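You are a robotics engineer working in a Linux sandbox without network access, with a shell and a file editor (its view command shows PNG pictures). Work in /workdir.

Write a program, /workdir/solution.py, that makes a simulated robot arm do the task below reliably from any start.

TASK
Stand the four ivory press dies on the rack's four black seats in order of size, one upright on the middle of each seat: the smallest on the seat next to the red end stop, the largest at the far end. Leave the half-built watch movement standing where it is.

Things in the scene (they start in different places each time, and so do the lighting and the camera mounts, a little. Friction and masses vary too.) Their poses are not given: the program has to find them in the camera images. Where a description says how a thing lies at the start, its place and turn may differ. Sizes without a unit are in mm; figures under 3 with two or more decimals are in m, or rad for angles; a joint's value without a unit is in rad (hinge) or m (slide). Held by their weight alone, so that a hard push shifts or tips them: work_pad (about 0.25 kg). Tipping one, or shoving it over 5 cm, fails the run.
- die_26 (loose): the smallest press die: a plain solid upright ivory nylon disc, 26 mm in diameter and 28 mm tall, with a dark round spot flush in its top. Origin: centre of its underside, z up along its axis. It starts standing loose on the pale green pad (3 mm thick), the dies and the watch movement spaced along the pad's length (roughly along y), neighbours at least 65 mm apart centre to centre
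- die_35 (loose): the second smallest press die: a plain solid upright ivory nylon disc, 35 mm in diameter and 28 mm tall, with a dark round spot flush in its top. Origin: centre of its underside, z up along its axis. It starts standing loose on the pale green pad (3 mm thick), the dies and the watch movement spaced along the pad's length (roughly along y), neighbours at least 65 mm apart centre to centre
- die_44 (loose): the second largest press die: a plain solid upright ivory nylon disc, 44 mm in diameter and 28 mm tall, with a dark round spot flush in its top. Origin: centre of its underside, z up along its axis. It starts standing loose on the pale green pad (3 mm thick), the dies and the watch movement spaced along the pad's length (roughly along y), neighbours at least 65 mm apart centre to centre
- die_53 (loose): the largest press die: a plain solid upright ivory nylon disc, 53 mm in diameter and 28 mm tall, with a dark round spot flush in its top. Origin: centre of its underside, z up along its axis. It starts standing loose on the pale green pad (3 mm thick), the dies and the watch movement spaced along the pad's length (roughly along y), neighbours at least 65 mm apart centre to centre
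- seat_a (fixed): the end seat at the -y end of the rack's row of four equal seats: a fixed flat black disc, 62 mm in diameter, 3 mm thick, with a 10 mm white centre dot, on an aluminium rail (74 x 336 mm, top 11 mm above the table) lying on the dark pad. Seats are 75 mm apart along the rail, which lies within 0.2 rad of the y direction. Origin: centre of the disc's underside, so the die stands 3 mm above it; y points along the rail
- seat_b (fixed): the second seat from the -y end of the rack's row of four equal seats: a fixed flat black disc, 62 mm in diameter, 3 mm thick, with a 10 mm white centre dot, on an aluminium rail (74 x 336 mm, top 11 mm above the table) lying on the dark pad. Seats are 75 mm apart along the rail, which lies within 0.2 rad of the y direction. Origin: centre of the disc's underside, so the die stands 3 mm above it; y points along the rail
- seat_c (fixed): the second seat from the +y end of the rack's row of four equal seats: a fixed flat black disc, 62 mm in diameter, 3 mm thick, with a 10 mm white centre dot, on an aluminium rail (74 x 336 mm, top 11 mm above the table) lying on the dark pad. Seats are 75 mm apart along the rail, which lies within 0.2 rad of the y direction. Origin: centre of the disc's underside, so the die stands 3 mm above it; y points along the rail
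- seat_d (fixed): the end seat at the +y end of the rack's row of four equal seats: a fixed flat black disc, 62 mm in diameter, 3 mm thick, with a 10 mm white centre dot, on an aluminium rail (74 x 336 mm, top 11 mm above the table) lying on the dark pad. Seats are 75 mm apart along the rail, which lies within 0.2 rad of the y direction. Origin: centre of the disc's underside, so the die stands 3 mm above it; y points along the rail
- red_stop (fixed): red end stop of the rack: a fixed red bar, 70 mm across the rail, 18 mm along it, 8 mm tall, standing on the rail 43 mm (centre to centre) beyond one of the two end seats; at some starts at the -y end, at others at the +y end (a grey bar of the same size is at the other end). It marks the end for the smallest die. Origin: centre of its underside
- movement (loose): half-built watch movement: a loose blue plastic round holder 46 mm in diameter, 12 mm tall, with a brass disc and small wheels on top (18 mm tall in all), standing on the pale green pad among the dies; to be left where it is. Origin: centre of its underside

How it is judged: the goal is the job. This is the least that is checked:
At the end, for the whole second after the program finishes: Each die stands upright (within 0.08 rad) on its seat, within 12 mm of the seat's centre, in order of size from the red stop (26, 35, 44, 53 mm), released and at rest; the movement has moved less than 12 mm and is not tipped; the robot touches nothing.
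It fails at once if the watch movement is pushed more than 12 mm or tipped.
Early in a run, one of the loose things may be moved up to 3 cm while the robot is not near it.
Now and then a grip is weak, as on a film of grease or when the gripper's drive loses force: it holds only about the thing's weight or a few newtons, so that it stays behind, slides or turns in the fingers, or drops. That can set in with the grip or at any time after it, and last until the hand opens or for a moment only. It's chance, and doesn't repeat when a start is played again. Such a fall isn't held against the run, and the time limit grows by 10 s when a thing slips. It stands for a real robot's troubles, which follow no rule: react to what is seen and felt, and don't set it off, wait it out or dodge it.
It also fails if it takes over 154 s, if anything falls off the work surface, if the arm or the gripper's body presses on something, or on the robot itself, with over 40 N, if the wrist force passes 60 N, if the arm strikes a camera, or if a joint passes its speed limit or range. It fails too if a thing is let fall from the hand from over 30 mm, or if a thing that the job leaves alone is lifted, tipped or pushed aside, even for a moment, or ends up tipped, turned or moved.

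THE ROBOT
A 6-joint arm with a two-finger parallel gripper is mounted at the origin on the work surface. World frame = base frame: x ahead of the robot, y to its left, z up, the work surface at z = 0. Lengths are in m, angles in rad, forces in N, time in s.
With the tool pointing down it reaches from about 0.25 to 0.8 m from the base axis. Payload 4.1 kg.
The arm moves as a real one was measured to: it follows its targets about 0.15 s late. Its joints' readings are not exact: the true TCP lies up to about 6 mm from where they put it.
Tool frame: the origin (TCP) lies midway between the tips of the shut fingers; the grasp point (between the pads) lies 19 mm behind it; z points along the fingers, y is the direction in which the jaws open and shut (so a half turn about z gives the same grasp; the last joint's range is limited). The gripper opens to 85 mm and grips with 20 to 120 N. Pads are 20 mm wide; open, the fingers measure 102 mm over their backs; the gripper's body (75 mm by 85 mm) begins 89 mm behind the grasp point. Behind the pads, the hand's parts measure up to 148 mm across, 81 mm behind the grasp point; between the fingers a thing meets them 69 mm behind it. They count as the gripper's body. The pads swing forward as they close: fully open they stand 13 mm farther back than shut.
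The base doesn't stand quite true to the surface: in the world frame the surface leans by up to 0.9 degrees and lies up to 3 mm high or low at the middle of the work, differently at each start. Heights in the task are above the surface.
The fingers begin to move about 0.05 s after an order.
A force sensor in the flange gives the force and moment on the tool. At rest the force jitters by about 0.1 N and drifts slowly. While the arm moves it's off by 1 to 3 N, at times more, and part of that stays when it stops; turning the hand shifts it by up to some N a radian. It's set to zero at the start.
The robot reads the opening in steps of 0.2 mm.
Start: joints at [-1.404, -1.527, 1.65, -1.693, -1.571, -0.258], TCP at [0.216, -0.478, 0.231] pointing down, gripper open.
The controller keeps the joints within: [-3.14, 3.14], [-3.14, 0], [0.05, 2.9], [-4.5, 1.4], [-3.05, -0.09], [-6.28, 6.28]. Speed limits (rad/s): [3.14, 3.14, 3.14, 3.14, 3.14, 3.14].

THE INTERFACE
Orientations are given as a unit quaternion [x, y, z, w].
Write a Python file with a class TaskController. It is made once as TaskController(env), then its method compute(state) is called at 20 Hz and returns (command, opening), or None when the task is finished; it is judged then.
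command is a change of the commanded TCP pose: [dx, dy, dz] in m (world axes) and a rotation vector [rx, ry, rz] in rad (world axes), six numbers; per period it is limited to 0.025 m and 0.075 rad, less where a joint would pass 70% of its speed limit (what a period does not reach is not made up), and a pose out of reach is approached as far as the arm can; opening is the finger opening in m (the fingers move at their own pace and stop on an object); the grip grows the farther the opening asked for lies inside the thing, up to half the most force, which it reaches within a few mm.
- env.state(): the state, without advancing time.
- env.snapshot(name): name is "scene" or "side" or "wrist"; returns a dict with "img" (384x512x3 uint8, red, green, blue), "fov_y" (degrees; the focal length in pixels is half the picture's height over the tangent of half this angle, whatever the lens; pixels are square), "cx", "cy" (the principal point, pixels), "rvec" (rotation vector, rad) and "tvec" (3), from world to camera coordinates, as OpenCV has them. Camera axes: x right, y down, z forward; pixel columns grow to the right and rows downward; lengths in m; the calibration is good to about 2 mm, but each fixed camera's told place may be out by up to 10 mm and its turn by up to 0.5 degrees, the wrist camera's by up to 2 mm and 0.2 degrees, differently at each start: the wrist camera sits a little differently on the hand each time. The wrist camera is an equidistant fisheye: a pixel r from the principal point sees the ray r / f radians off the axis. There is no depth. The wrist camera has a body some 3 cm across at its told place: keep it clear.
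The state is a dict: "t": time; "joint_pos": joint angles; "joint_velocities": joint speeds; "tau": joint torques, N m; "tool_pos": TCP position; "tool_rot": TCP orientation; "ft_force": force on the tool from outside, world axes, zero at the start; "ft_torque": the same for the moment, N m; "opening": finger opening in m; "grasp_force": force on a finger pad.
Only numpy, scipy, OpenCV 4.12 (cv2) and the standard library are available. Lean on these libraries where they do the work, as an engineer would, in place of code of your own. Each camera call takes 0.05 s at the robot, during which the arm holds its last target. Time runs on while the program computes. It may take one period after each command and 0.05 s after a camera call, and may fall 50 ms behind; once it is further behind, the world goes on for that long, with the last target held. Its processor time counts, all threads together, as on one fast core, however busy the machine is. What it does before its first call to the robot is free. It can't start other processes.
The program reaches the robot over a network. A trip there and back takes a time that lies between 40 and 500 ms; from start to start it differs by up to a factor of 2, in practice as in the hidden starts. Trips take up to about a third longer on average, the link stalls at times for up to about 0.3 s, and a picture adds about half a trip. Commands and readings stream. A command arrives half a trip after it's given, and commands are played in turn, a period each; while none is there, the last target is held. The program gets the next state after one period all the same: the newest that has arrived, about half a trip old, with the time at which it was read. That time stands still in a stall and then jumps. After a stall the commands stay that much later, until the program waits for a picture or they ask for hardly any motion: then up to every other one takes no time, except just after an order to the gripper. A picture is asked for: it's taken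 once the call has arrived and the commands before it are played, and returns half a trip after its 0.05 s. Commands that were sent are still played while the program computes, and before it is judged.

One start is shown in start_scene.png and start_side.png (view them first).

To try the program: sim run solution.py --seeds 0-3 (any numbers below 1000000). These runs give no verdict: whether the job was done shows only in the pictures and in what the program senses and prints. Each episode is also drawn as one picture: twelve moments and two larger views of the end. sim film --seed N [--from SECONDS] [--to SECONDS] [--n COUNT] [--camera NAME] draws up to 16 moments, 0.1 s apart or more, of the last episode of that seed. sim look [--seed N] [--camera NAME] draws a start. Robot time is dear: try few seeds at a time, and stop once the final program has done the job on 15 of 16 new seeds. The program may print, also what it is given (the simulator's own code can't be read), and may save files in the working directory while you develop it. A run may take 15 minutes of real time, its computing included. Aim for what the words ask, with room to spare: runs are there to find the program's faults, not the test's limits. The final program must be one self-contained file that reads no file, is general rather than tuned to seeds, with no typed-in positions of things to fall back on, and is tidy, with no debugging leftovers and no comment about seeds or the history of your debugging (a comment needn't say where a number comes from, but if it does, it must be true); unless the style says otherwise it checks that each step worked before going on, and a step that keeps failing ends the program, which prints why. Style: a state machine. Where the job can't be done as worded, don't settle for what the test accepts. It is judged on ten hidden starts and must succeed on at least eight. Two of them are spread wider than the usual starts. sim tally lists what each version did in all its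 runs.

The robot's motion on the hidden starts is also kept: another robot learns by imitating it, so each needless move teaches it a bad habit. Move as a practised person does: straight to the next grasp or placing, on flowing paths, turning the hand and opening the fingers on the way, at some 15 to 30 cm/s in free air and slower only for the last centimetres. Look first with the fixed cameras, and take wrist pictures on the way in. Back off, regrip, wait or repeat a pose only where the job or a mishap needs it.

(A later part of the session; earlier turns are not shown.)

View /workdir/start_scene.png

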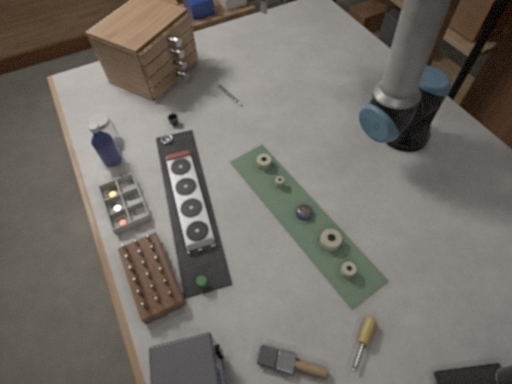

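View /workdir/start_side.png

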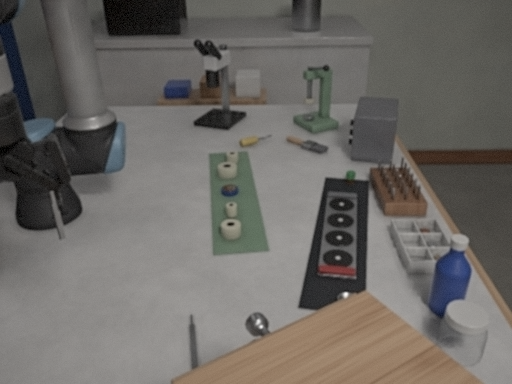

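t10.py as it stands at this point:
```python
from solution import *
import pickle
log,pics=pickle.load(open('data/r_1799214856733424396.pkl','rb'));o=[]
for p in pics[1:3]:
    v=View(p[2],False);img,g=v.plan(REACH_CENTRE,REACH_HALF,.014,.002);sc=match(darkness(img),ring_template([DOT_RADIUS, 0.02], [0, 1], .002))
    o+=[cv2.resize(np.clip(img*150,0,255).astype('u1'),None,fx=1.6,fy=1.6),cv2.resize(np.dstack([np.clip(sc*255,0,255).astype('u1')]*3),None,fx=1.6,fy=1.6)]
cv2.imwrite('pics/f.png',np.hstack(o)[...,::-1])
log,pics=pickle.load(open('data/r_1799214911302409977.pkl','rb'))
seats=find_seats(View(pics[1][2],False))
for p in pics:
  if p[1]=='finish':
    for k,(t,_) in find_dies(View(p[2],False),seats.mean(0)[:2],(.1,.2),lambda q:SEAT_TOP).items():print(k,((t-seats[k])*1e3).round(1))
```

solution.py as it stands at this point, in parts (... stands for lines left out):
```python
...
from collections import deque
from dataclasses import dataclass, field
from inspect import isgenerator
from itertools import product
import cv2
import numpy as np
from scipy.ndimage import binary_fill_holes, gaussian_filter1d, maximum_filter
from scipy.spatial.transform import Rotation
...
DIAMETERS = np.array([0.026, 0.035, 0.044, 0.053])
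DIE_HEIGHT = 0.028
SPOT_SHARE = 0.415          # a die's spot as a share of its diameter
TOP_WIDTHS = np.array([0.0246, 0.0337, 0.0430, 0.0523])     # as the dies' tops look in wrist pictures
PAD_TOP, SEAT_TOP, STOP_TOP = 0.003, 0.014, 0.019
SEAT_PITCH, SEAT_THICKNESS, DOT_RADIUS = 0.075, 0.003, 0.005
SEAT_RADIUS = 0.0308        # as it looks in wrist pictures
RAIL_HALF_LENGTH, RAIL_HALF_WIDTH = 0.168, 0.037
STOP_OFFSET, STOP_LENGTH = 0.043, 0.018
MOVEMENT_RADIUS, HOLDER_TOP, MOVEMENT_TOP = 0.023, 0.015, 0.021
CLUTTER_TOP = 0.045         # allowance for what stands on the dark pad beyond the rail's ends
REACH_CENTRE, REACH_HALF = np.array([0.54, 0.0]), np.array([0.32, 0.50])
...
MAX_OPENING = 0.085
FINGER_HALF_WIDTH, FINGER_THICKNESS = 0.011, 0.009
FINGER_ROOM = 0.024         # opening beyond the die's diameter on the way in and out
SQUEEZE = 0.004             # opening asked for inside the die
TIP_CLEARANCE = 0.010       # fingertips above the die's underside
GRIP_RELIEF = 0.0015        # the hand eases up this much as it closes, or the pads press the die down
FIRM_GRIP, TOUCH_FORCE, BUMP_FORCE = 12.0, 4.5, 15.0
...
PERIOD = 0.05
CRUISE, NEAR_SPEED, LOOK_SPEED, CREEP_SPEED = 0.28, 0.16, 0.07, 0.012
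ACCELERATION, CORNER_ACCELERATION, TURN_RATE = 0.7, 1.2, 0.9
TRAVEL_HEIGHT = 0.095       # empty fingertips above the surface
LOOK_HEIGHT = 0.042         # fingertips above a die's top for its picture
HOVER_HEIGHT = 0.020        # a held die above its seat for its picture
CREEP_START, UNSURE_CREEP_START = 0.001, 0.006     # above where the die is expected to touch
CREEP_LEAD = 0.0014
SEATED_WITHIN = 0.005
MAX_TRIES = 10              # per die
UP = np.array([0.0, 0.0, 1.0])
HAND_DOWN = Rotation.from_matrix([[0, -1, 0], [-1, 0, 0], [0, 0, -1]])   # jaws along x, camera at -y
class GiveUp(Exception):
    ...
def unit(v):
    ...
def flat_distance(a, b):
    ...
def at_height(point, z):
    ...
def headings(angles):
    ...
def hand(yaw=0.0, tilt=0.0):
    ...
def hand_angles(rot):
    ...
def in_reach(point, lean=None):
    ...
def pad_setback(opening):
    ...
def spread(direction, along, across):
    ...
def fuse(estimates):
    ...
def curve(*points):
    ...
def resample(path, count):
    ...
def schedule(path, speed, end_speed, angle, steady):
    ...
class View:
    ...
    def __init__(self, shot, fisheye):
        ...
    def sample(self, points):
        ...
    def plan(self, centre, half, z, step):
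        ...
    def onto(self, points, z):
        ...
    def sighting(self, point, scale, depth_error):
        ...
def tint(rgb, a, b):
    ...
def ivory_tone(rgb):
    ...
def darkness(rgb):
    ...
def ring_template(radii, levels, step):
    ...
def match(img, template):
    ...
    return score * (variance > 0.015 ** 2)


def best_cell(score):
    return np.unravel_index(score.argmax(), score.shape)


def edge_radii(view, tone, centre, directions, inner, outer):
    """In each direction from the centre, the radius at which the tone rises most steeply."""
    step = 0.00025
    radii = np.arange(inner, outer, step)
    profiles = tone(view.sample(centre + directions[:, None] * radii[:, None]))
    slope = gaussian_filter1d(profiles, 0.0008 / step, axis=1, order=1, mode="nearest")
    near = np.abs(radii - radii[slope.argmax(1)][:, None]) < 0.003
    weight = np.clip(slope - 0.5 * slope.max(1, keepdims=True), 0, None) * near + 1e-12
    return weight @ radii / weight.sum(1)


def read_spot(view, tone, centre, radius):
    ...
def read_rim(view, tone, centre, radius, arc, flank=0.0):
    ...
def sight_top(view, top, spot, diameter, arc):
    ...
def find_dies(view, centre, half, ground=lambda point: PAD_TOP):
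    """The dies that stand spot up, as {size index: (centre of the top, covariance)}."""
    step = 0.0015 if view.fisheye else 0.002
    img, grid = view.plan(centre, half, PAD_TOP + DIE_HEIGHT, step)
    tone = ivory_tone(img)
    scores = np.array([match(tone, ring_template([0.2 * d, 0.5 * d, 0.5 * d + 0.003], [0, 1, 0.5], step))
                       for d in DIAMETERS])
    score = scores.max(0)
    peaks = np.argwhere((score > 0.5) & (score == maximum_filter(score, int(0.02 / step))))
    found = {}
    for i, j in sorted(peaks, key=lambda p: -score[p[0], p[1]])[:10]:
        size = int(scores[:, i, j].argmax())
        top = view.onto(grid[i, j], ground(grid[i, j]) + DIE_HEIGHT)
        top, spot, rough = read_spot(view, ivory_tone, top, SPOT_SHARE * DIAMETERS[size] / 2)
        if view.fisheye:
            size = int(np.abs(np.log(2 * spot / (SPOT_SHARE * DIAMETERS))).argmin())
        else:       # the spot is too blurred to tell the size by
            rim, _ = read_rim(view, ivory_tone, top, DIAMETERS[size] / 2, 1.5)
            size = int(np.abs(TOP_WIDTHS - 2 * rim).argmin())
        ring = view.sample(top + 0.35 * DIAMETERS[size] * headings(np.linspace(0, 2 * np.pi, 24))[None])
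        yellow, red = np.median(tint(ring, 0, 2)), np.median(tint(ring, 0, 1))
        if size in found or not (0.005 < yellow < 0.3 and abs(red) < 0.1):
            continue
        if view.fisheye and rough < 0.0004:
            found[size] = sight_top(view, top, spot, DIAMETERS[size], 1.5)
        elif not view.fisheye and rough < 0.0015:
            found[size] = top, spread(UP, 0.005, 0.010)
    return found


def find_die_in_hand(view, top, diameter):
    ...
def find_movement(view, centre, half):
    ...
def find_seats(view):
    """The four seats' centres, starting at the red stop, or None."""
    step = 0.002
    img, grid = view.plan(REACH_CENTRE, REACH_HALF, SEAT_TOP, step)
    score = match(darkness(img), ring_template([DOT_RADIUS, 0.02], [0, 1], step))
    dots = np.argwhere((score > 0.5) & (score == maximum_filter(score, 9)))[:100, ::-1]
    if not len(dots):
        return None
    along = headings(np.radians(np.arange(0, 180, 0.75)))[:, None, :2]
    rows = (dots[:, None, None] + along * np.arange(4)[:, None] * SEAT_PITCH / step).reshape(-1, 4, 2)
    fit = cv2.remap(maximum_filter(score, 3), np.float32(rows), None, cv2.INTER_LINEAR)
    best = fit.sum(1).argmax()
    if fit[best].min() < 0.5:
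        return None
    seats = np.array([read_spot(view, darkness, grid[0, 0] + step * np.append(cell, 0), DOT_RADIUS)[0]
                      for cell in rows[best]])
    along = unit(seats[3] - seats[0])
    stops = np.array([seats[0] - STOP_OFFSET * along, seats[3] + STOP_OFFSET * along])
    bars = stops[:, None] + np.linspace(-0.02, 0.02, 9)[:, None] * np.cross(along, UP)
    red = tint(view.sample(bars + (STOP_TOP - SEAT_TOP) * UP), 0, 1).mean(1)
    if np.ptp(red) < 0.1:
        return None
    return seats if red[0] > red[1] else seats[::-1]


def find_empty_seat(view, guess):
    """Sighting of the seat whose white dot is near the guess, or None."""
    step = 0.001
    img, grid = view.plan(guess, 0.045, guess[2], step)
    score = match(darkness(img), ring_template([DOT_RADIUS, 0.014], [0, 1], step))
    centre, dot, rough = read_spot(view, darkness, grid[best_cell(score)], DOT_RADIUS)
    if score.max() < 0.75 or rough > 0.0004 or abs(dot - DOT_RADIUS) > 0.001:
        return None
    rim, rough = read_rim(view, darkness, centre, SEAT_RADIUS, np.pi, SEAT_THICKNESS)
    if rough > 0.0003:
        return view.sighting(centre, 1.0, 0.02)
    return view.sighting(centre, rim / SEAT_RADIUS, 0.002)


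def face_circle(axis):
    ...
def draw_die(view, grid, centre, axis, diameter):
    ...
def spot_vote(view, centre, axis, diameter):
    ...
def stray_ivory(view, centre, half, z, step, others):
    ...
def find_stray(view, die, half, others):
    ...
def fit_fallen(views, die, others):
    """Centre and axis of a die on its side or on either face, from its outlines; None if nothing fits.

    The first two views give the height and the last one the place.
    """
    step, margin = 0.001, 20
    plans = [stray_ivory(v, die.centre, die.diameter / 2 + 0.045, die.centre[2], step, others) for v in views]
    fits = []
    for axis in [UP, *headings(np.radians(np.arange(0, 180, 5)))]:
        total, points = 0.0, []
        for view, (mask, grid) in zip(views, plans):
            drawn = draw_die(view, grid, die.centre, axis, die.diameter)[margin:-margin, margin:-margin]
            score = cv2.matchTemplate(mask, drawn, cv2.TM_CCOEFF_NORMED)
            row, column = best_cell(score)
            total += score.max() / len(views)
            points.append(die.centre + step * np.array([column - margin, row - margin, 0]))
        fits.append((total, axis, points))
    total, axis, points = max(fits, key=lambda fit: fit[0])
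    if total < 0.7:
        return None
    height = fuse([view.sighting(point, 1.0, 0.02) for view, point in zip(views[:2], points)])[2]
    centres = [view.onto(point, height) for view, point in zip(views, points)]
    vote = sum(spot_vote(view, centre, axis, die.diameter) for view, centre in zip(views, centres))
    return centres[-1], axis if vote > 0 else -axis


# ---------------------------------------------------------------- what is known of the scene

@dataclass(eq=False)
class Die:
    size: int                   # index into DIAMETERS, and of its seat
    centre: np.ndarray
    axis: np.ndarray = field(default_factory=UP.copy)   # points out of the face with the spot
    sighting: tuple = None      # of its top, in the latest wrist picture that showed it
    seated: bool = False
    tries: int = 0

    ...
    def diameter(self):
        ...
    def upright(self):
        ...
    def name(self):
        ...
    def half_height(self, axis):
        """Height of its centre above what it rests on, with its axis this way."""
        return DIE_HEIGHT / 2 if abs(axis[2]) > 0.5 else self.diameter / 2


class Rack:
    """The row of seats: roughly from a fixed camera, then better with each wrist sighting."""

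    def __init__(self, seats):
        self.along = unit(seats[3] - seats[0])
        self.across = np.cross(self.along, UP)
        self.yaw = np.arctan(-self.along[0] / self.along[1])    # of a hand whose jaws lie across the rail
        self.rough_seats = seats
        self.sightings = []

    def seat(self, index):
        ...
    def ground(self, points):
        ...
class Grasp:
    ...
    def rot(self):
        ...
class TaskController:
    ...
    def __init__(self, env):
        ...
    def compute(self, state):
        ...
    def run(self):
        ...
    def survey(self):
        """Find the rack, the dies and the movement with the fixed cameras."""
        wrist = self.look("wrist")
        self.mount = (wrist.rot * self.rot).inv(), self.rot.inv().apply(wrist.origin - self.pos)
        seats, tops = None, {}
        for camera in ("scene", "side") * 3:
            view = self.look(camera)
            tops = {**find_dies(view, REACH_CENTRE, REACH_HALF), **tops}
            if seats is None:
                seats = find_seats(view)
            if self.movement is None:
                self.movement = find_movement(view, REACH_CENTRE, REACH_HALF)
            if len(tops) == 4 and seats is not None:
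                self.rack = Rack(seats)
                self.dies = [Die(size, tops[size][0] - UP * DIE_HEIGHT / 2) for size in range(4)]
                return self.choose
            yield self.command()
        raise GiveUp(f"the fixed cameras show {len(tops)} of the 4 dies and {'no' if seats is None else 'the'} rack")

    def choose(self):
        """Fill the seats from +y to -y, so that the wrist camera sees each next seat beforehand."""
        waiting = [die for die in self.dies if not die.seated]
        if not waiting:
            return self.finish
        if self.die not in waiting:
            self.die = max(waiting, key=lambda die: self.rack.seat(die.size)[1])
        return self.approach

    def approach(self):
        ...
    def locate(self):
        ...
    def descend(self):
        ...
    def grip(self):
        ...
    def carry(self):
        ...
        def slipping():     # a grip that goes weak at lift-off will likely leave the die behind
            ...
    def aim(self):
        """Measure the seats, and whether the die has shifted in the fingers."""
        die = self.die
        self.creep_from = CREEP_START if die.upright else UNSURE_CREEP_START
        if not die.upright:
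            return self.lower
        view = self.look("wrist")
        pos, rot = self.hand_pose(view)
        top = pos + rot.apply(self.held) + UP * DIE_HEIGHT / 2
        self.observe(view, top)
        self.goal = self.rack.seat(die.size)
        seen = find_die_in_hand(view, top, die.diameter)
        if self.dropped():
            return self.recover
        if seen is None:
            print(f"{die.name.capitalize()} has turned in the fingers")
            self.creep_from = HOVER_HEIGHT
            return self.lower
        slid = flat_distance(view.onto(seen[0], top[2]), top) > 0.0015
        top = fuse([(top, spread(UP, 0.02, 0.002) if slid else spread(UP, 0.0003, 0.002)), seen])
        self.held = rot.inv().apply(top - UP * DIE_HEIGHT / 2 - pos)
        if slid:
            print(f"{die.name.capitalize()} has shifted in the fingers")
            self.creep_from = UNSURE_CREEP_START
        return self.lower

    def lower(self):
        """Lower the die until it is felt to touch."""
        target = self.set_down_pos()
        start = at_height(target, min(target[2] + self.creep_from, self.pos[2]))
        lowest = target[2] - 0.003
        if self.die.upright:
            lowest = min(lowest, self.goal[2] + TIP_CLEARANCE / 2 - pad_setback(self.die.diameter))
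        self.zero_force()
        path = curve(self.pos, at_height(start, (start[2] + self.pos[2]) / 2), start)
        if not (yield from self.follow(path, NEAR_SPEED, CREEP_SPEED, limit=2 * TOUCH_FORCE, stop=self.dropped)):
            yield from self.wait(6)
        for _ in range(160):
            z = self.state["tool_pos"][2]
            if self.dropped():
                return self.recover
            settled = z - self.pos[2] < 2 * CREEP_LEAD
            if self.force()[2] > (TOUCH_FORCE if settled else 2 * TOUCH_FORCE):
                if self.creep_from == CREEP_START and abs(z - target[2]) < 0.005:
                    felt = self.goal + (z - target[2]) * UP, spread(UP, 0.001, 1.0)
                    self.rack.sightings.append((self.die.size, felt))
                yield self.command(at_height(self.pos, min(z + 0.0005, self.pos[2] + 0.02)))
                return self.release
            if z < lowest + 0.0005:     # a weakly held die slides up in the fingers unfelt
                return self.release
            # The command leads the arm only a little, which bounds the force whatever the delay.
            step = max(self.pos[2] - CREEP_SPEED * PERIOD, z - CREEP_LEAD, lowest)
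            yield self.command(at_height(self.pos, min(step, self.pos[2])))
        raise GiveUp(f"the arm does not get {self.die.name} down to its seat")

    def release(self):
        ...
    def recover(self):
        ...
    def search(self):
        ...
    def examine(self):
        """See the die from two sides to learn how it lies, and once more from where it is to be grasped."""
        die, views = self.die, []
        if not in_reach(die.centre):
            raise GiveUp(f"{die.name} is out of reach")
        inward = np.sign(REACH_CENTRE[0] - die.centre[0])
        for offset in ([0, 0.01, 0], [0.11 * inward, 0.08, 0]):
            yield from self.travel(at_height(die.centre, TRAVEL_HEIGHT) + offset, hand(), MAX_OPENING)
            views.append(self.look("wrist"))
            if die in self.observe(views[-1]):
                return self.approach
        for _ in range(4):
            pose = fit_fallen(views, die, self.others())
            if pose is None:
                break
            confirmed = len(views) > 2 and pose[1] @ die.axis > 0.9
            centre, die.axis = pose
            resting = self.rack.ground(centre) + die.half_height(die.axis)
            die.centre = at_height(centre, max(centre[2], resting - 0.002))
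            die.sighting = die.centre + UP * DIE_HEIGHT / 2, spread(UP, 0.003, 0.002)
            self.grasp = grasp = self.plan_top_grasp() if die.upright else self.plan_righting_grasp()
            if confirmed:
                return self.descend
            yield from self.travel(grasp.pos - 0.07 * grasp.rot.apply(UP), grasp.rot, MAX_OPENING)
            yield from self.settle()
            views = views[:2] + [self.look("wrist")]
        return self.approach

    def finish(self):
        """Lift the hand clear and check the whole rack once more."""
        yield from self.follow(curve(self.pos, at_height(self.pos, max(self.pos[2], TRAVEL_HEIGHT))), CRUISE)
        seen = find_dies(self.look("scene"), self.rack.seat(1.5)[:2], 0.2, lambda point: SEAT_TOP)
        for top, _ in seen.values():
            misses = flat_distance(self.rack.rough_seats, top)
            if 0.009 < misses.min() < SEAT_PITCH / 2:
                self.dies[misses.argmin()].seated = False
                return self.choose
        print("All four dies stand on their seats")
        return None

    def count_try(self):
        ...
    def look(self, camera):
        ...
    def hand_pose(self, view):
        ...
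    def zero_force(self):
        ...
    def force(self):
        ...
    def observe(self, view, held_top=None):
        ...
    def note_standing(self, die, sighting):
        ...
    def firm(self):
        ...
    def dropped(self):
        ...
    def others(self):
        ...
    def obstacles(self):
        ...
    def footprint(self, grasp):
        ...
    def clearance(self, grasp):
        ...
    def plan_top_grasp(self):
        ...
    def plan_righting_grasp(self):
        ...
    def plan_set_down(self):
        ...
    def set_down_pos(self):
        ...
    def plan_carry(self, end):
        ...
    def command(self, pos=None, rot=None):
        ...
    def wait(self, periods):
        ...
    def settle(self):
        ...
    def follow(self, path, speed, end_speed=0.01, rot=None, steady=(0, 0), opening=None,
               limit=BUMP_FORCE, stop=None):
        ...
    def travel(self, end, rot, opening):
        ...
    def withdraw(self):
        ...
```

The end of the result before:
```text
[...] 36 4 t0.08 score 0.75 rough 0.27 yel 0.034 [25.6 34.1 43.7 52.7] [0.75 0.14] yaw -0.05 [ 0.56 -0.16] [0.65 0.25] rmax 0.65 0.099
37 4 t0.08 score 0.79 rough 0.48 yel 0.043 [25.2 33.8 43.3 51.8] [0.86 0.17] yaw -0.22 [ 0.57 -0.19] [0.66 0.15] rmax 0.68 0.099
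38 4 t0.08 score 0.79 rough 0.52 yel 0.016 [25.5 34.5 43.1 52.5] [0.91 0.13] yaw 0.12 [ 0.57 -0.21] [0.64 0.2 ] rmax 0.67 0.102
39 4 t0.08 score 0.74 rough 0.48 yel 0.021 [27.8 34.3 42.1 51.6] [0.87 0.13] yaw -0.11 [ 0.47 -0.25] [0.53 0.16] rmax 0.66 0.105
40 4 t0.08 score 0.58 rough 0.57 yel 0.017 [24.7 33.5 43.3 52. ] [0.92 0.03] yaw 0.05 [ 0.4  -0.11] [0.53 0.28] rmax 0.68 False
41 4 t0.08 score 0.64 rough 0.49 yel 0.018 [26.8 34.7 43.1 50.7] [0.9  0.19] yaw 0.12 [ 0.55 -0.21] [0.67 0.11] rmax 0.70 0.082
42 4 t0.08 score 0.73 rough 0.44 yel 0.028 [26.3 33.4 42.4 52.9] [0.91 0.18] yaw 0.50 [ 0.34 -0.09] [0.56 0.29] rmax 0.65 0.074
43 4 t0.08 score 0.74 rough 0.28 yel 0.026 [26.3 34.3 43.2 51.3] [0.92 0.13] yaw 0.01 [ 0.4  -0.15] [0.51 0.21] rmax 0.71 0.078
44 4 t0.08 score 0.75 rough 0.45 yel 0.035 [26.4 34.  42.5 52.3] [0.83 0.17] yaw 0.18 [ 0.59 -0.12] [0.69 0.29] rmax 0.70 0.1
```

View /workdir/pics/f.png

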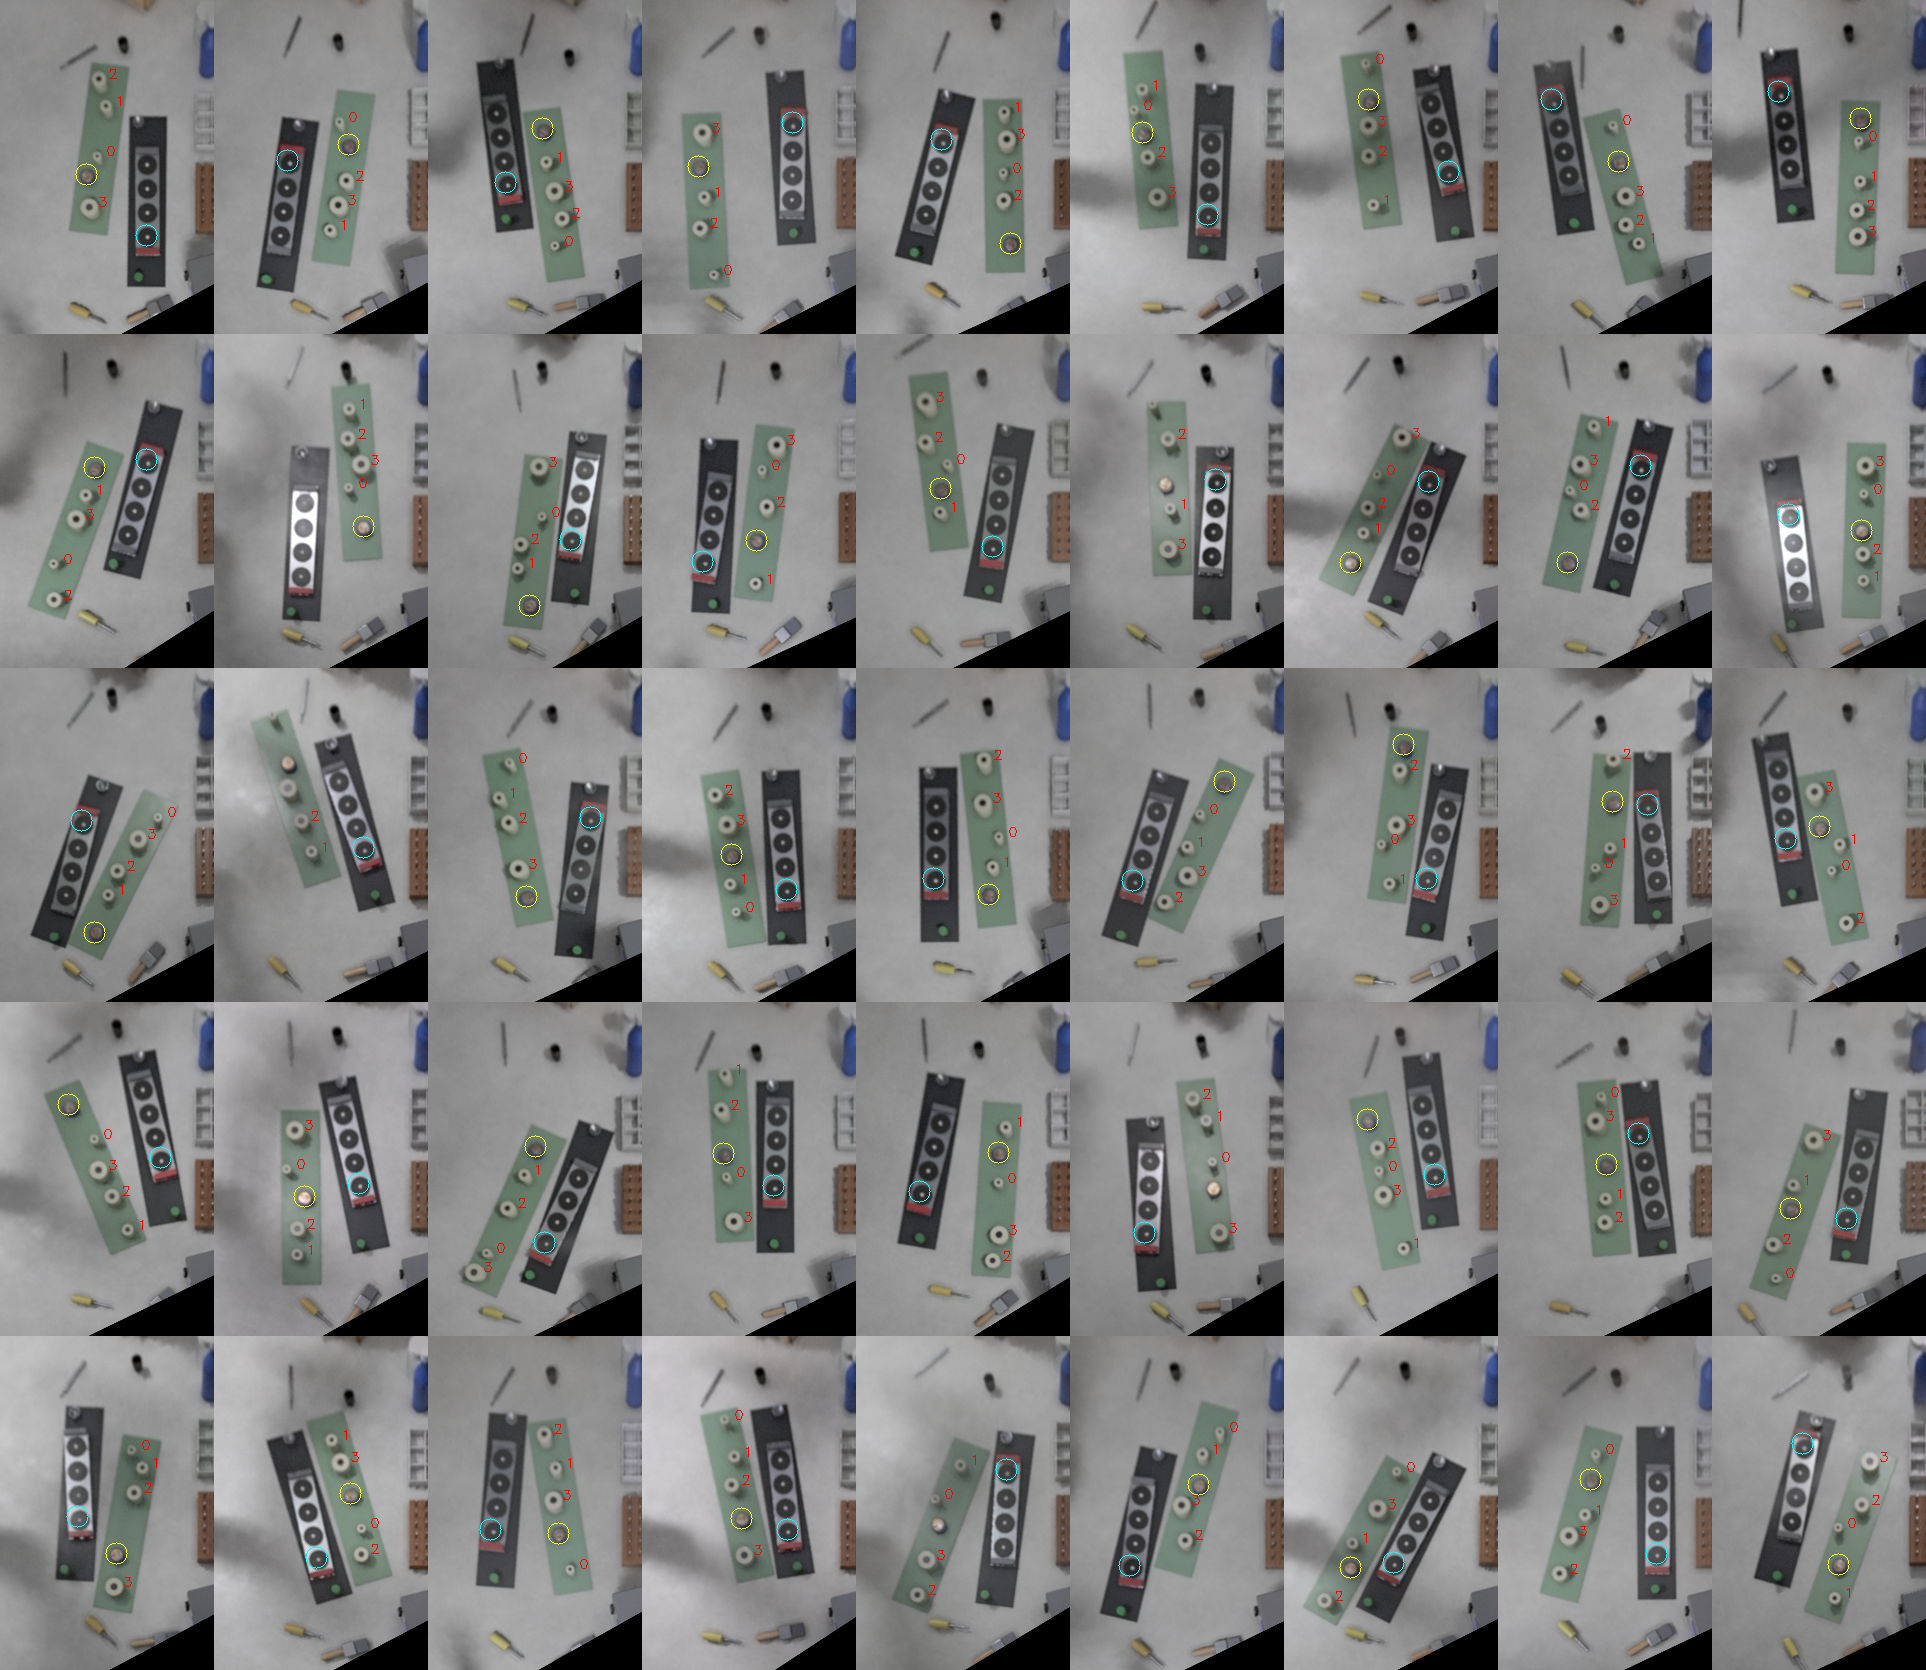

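```bash
cd /workdir; cat > t12.py <<'E'
src=open('solution.py').read().replace("        if size in found or not","        print('    ',size,(top[:2]*1e3).round(),score[i,j].round(2),round(rough*1e3,2),round(yellow,3),round(red,3))\n        if size in found or not")
exec(src)
import pickle,glob
files=sorted(glob.glob('data/p_*'));T=[]
for n,c in((10,(.37,0.1)),(14,(.5,-.12)),(19,(.42,-.16)),(17,(.46,.1))):
  col=[]
  for cam in('scene','side'):
    print(n,cam);v=View(pickle.load(open(files[n],'rb'))[cam],False);o=find_dies(v,REACH_CENTRE,REACH_HALF);r=find_seats(v);print(sorted(o),r is not None and r[0],find_movement(v,REACH_CENTRE,REACH_HALF))
    img,g=v.plan((c[0]+(.11 if n==10 else 0),c[1]),(.1,.2),.03,.0007);col+=[np.clip(img*150,0,255).astype('u1'),np.dstack([np.clip(ivory_tone(img)*150,0,255).astype('u1')]*3)]
  T.append(np.hstack([c[:570,:285] for c in col]))
cv2.imwrite('pics/f.png',np.vstack([np.hstack(T[:2]),np.hstack(T[2:])])[...,::-1])
E
python3 t12.py
```

View /workdir/pics/f.png

```text
10 scene
     3 [ 660. -110.] 0.88 0.38 0.046 0.004
     2 [ 620. -187.] 0.87 0.34 0.039 -0.005
     1 [ 624. -276.] 0.84 0.5 0.029 -0.019
     0 [622. -41.] 0.74 0.24 0.019 -0.023
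     0 [836. 160.] 0.6 0.88 0.353 0.238
     1 [667.  81.] 0.5 1.55 0.181 0.1
[0, 1, 2, 3] False [0.668 0.078 0.015]
10 side
     3 [ 649. -123.] 0.86 0.97 0.05 0.008
     2 [ 609. -199.] 0.85 0.56 0.049 0.006
     1 [ 613. -285.] 0.84 0.39 0.041 -0.004
     0 [611. -57.] 0.62 0.43 0.024 -0.034
[0, 1, 2, 3] [0.46359839 0.19664923 0.014     ] [0.654 0.054 0.015]
14 scene
     3 [513. 144.] 0.86 0.3 0.065 0.01
     2 [ 513. -186.] 0.84 0.55 0.054 -0.003
     1 [519.  23.] 0.73 0.3 0.034 -0.003
     3 [833. 156.] 0.61 0.8 0.396 0.266
     3 [832.  91.] 0.53 0.77 0.383 0.255
     0 [627. 326.] 0.52 0.67 -0.061 -0.253
     1 [505. -50.] 0.51 0.99 0.212 0.099
     2 [833. 124.] 0.5 0.87 0.39 0.261
     2 [832.  26.] 0.5 1.04 0.378 0.251
[1, 2, 3] [ 0.65776409 -0.0639968   0.014     ] None
14 side
     2 [ 505. -188.] 0.88 0.62 0.074 -0.0
     0 [ 458. -292.] 0.79 0.12 0.057 -0.015
     1 [511.  20.] 0.77 0.4 0.059 -0.019
     3 [504. 144.] 0.77 0.81 0.068 0.009
[0, 1, 2, 3] [ 0.64847419 -0.06947317  0.014     ] [ 0.492 -0.064  0.015]
19 scene
     2 [480. -43.] 0.81 0.45 0.038 0.002
     1 [511.  49.] 0.79 0.31 0.036 -0.003
     2 [ 440. -141.] 0.77 0.39 0.028 0.01
     3 [827. 157.] 0.58 0.71 0.425 0.269
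     3 [827.  25.] 0.54 1.4 0.395 0.256
     2 [827. 123.] 0.53 0.77 0.418 0.267
     0 [702. 178.] 0.53 0.82 -0.082 -0.247
     2 [827.  91.] 0.52 1.02 0.432 0.274
     3 [827.  58.] 0.52 1.08 0.411 0.262
     1 [ 441. -218.] 0.52 0.47 0.176 0.085
[1, 2] [0.66957333 0.03785301 0.014     ] None
19 side
     3 [ 450. -133.] 0.87 0.49 0.059 0.011
     2 [490. -34.] 0.84 0.66 0.049 0.001
     0 [ 402. -353.] 0.76 0.21 0.041 -0.003
     1 [521.  57.] 0.69 0.46 0.042 -0.015
[0, 1, 2, 3] [0.68185495 0.04744543 0.014     ] [ 0.446 -0.226  0.015]
17 scene
     3 [ 679. -106.] 0.91 0.43 0.054 -0.011
     1 [673. 238.] 0.9 0.27 0.035 -0.022
     2 [671. 159.] 0.88 0.17 0.05 -0.012
     0 [674. -22.] 0.81 0.29 0.028 -0.039
     1 [831. 165.] 0.58 0.93 0.309 0.204
     1 [670.  88.] 0.54 0.54 0.203 0.115
[0, 1, 2, 3] [0.44807949 0.04226888 0.014     ] [0.668 0.088 0.015]
17 side
     3 [680. -98.] 0.87 0.74 0.056 -0.008
     2 [671. 163.] 0.75 0.52 0.052 -0.011
     0 [675. -15.] 0.66 0.32 0.026 -0.045
     1 [672. 240.] 0.63 0.8 0.034 -0.044
[0, 1, 2, 3] [0.44620711 0.04611595 0.014     ] [0.668 0.088 0.015]
```

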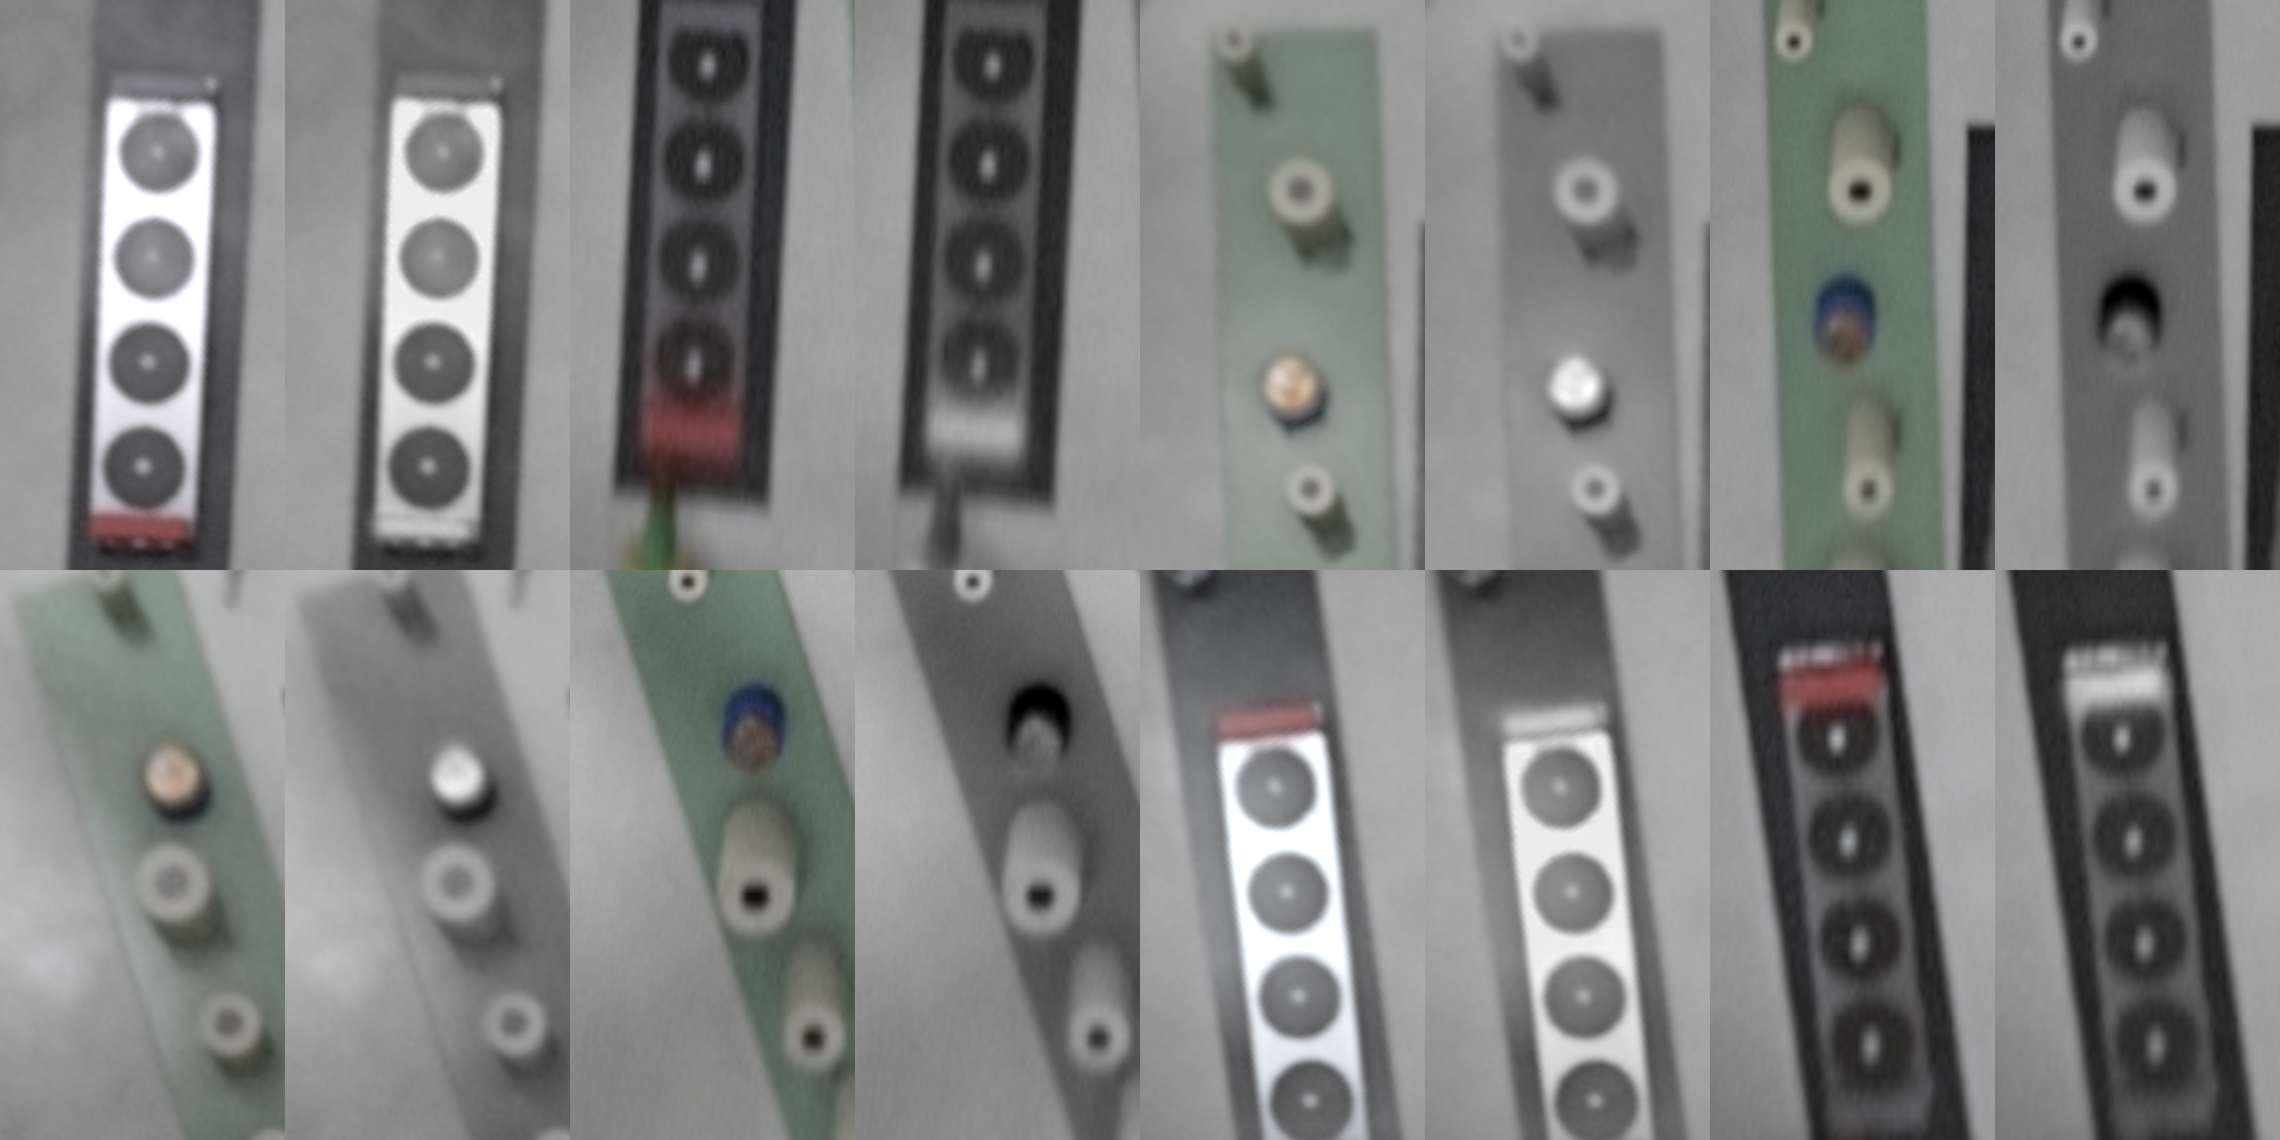

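```bash
cd /workdir; cat > e6.py <<'E'
exec(open('ed.py').read())
between('        seats, tops = None, {}','    def choose','''        tops = {}
        for count, camera in enumerate(("scene", "side") * 3):
            view = self.look(camera)    # glare that blinds one of the two cameras spares the other
            seen = {size: top for size, (top, _) in find_dies(view, REACH_CENTRE, REACH_HALF).items()}
            if len(tops) < 4:
                tops = {size: top for size, top in tops.items()
                        if all(flat_distance(top, other) > 0.04 for other in seen.values())} | seen
            if self.rack is None and (seats := find_seats(view)) is not None:
                self.rack = Rack(seats, camera)
            if self.movement is None:
                self.movement = find_movement(view, REACH_CENTRE, REACH_HALF)
            if len(tops) == 4 and self.rack and (self.movement is not None or count > 0):
                self.dies = [Die(size, tops[size] - UP * DIE_HEIGHT / 2) for size in range(4)]
                return self.choose
        raise GiveUp(f"the fixed cameras show {len(tops)} of the 4 dies and {'the' if self.rack else 'no'} rack")

''')
rep("def __init__(self, seats):\n","def __init__(self, seats, camera):\n")
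rep("        self.rough_seats = seats\n","        self.rough_seats, self.camera = seats, camera\n")
rep('''    dots = np.argwhere((score > 0.5) & (score == maximum_filter(score, 9)))[:100, ::-1]
''','''    dots = peaks(score, 0.5, 9)[:40, ::-1]
''')
rep('''    peaks = np.argwhere((score > 0.5) & (score == maximum_filter(score, int(0.02 / step))))
''','')
rep("for i, j in sorted(peaks, key=lambda p: -score[p[0], p[1]])[:10]:","for i, j in peaks(score, 0.5, int(0.02 / step))[:15]:")
rep('''def edge_radii''','''def peaks(score, least, window):
    """The cells of the local maxima, best first."""
    found = (score > least) & (score == maximum_filter(score, window))
    return np.argwhere(found)[np.argsort(-score[found])]


def edge_radii''')
rep("view.plan(guess, 0.045,","view.plan(guess, 0.048,")
rep('''        self.goal = self.rack.seat(die.size)
        seen = find_die_in_hand(view, top, die.diameter)
        if self.dropped():
            return self.recover
''','''        if self.dropped():
            return self.recover
        if not self.rack.sightings:
            print("No seat shows in the wrist picture; looking from higher up")
            self.count_try()
            yield from self.follow(curve(self.pos, self.pos + 0.02 * UP), NEAR_SPEED)
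            return self.aim
        self.goal = self.rack.seat(die.size)
        seen = find_die_in_hand(view, top, die.diameter)
''')
rep('''            if die in self.observe(views[-1]):
                return self.approach
''','''            if die in self.observe(views[-1]):
                self.grasp = self.plan_top_grasp()
                return self.choose if die.seated else self.descend
''')
between('        seen = find_dies(self.look("scene"), self.rack','        print("All four','''        seen = find_dies(self.look(self.rack.camera), self.rack.seat(1.5)[:2], 0.2, lambda point: SEAT_TOP)
        for top, _ in seen.values():
            misses = flat_distance(self.rack.rough_seats, top)
            die = self.dies[misses.argmin()]
            if 0.009 < misses.min() < SEAT_PITCH / 2 and not die.rechecked:
                die.seated, die.rechecked = False, True
                return self.choose
''')
rep("    tries: int = 0\n","    rechecked: bool = False\n    tries: int = 0\n")
save()
E
python3 e6.py; cat solution.py devtail.py > dev.py; sim run dev.py --seeds 11,102,106,111 | grep -v drawn
```

```text
seed 11: ran (26.12 s, 0.09 s of it while the program computed)
  peaks (forces smoothed over 0.04 s; joint_speed as a share of its limit): {'wrist_N': 13.39, 'joint_speed': 0.26}
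  printed:
    die 0 contact-expected +0.3 hang 9.5 seat 10.2 grip 29 miss [0.3 0.3] True
    die 1 contact-expected +2.3 hang 9.9 seat 10.5 grip 29 miss [-0.4  0.9] True
    die 2 contact-expected -0.3 hang 9.0 seat 11.6 grip 32 miss [0.  0.2] True
    die 3 contact-expected +0.6 hang 7.2 seat 11.7 grip 34 miss [ 0.  -0.1] True
    All four dies stand on their seats
    data/r_1799215070586818886.pkl
    surv@0.0 choo@0.3 appr@0.3 loca@2.7 desc@2.9 grip@3.5 carr@4.0 aim@5.5 lowe@5.7 rele@6.8 choo@7.2 appr@7.2 loca@8.3 desc@8.5 grip@9.1 carr@9.6 aim@10.7 lowe@10.9 rele@11.6 choo@11.9 appr@11.9 loca@13.6 desc@13.9 grip@14.5 carr@15.0 aim@17.0 lowe@17.2 rele@18.4 choo@18.8 appr@18.8 loca@19.9 desc@20.2 grip@20.8 carr@21.3 aim@22.4 lowe@22.6 rele@23.6 choo@23.9 fini@23.9
seed 102: ran (30.1 s, 0.1 s of it while the program computed)
  peaks (forces smoothed over 0.04 s; joint_speed as a share of its limit): {'wrist_N': 10.39, 'joint_speed': 0.25}
  printed:
    die 0 contact-expected +2.3 hang 10.2 seat 12.3 grip 28 miss [ 0.3 -0. ] True
    die 1 contact-expected -5.4 hang 9.5 seat 13.4 grip 30 miss [-0.4  1.2] True
    die 2 contact-expected -0.7 hang 8.3 seat 13.3 grip 32 miss [-0.   0.2] True
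    die 3 contact-expected -1.0 hang 7.1 seat 12.9 grip 33 miss [ 0.1 -0.1] True
    All four dies stand on their seats
    data/r_1799215068170323798.pkl
    surv@0.0 choo@0.5 appr@0.5 loca@3.2 desc@3.5 grip@4.1 carr@4.8 aim@5.8 lowe@6.1 rele@6.8 choo@7.2 appr@7.2 loca@8.5 desc@8.8 grip@9.4 carr@10.0 reco@10.3 carr@10.7 aim@12.0 lowe@12.4 rele@15.0 choo@15.4 appr@15.4 loca@16.7 desc@17.0 grip@17.6 carr@18.2 aim@19.6 lowe@19.9 rele@21.4 choo@21.8 appr@21.8 loca@22.9 desc@23.2 grip@23.9 carr@24.5 aim@25.6 lowe@25.8 rele@27.3 choo@27.8 fini@27.8
seed 106: ran (28.3 s, 0.1 s of it while the program computed)
  peaks (forces smoothed over 0.04 s; joint_speed as a share of its limit): {'wrist_N': 23.62, 'joint_speed': 0.24}
  printed:
    die 0 contact-expected +1.3 hang 9.8 seat 15.4 grip 27 miss [-0.1  0.3] True
    die 1 contact-expected -1.8 hang 9.1 seat 15.6 grip 30 miss [-0.1  0.8] True
    die 2 contact-expected -0.8 hang 8.4 seat 14.6 grip 31 miss [ 0.6 -1.1] True
    die 3 contact-expected -0.8 hang 7.2 seat 14.2 grip 32 miss [ 0.2 -0.4] True
    All four dies stand on their seats
    data/r_1799215066000405855.pkl
    surv@0.0 choo@0.4 appr@0.4 loca@2.8 desc@3.2 grip@3.8 carr@4.6 aim@6.2 lowe@6.5 rele@7.4 choo@7.8 appr@7.8 loca@9.0 desc@9.2 grip@9.8 carr@10.4 aim@11.6 lowe@11.8 rele@13.4 choo@13.8 appr@13.8 loca@15.1 desc@15.3 grip@15.9 carr@16.5 aim@17.6 lowe@17.9 rele@19.4 choo@19.8 appr@19.8 loca@21.4 desc@21.6 grip@22.2 carr@22.8 aim@24.1 lowe@24.3 rele@25.6 choo@26.0 fini@26.0
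seed 111: ran (29.94 s, 0.15 s of it while the program computed)
  peaks (forces smoothed over 0.04 s; joint_speed as a share of its limit): {'wrist_N': 12.94, 'joint_speed': 0.4}
  printed:
    die 0 contact-expected -2.8 hang 10.2 seat 19.7 grip 28 miss [-0.1 -0.7] True
    die 1 contact-expected -0.0 hang 9.7 seat 18.6 grip 29 miss [0.4 0.7] True
    die 2 contact-expected -0.9 hang 8.4 seat 19.0 grip 31 miss [0.1 0.4] True
    die 3 contact-expected -1.0 hang 6.8 seat 18.9 grip 33 miss [ 0.1 -0. ] True
    All four dies stand on their seats
    data/r_1799215067676277694.pkl
    surv@0.0 choo@0.9 appr@0.9 loca@2.4 desc@2.7 grip@3.3 carr@3.9 aim@6.1 lowe@6.5 rele@8.7 choo@9.2 appr@9.2 loca@10.3 desc@10.7 grip@11.3 carr@11.9 aim@12.9 lowe@13.3 rele@14.7 choo@15.2 appr@15.2 loca@16.4 desc@16.7 grip@17.3 carr@18.0 aim@19.0 lowe@19.3 rele@20.9 choo@21.4 appr@21.4 loca@22.6 desc@23.0 grip@23.6 carr@24.2 aim@25.3 lowe@25.6 rele@27.2 choo@27.6 fini@27.6
4 run
```

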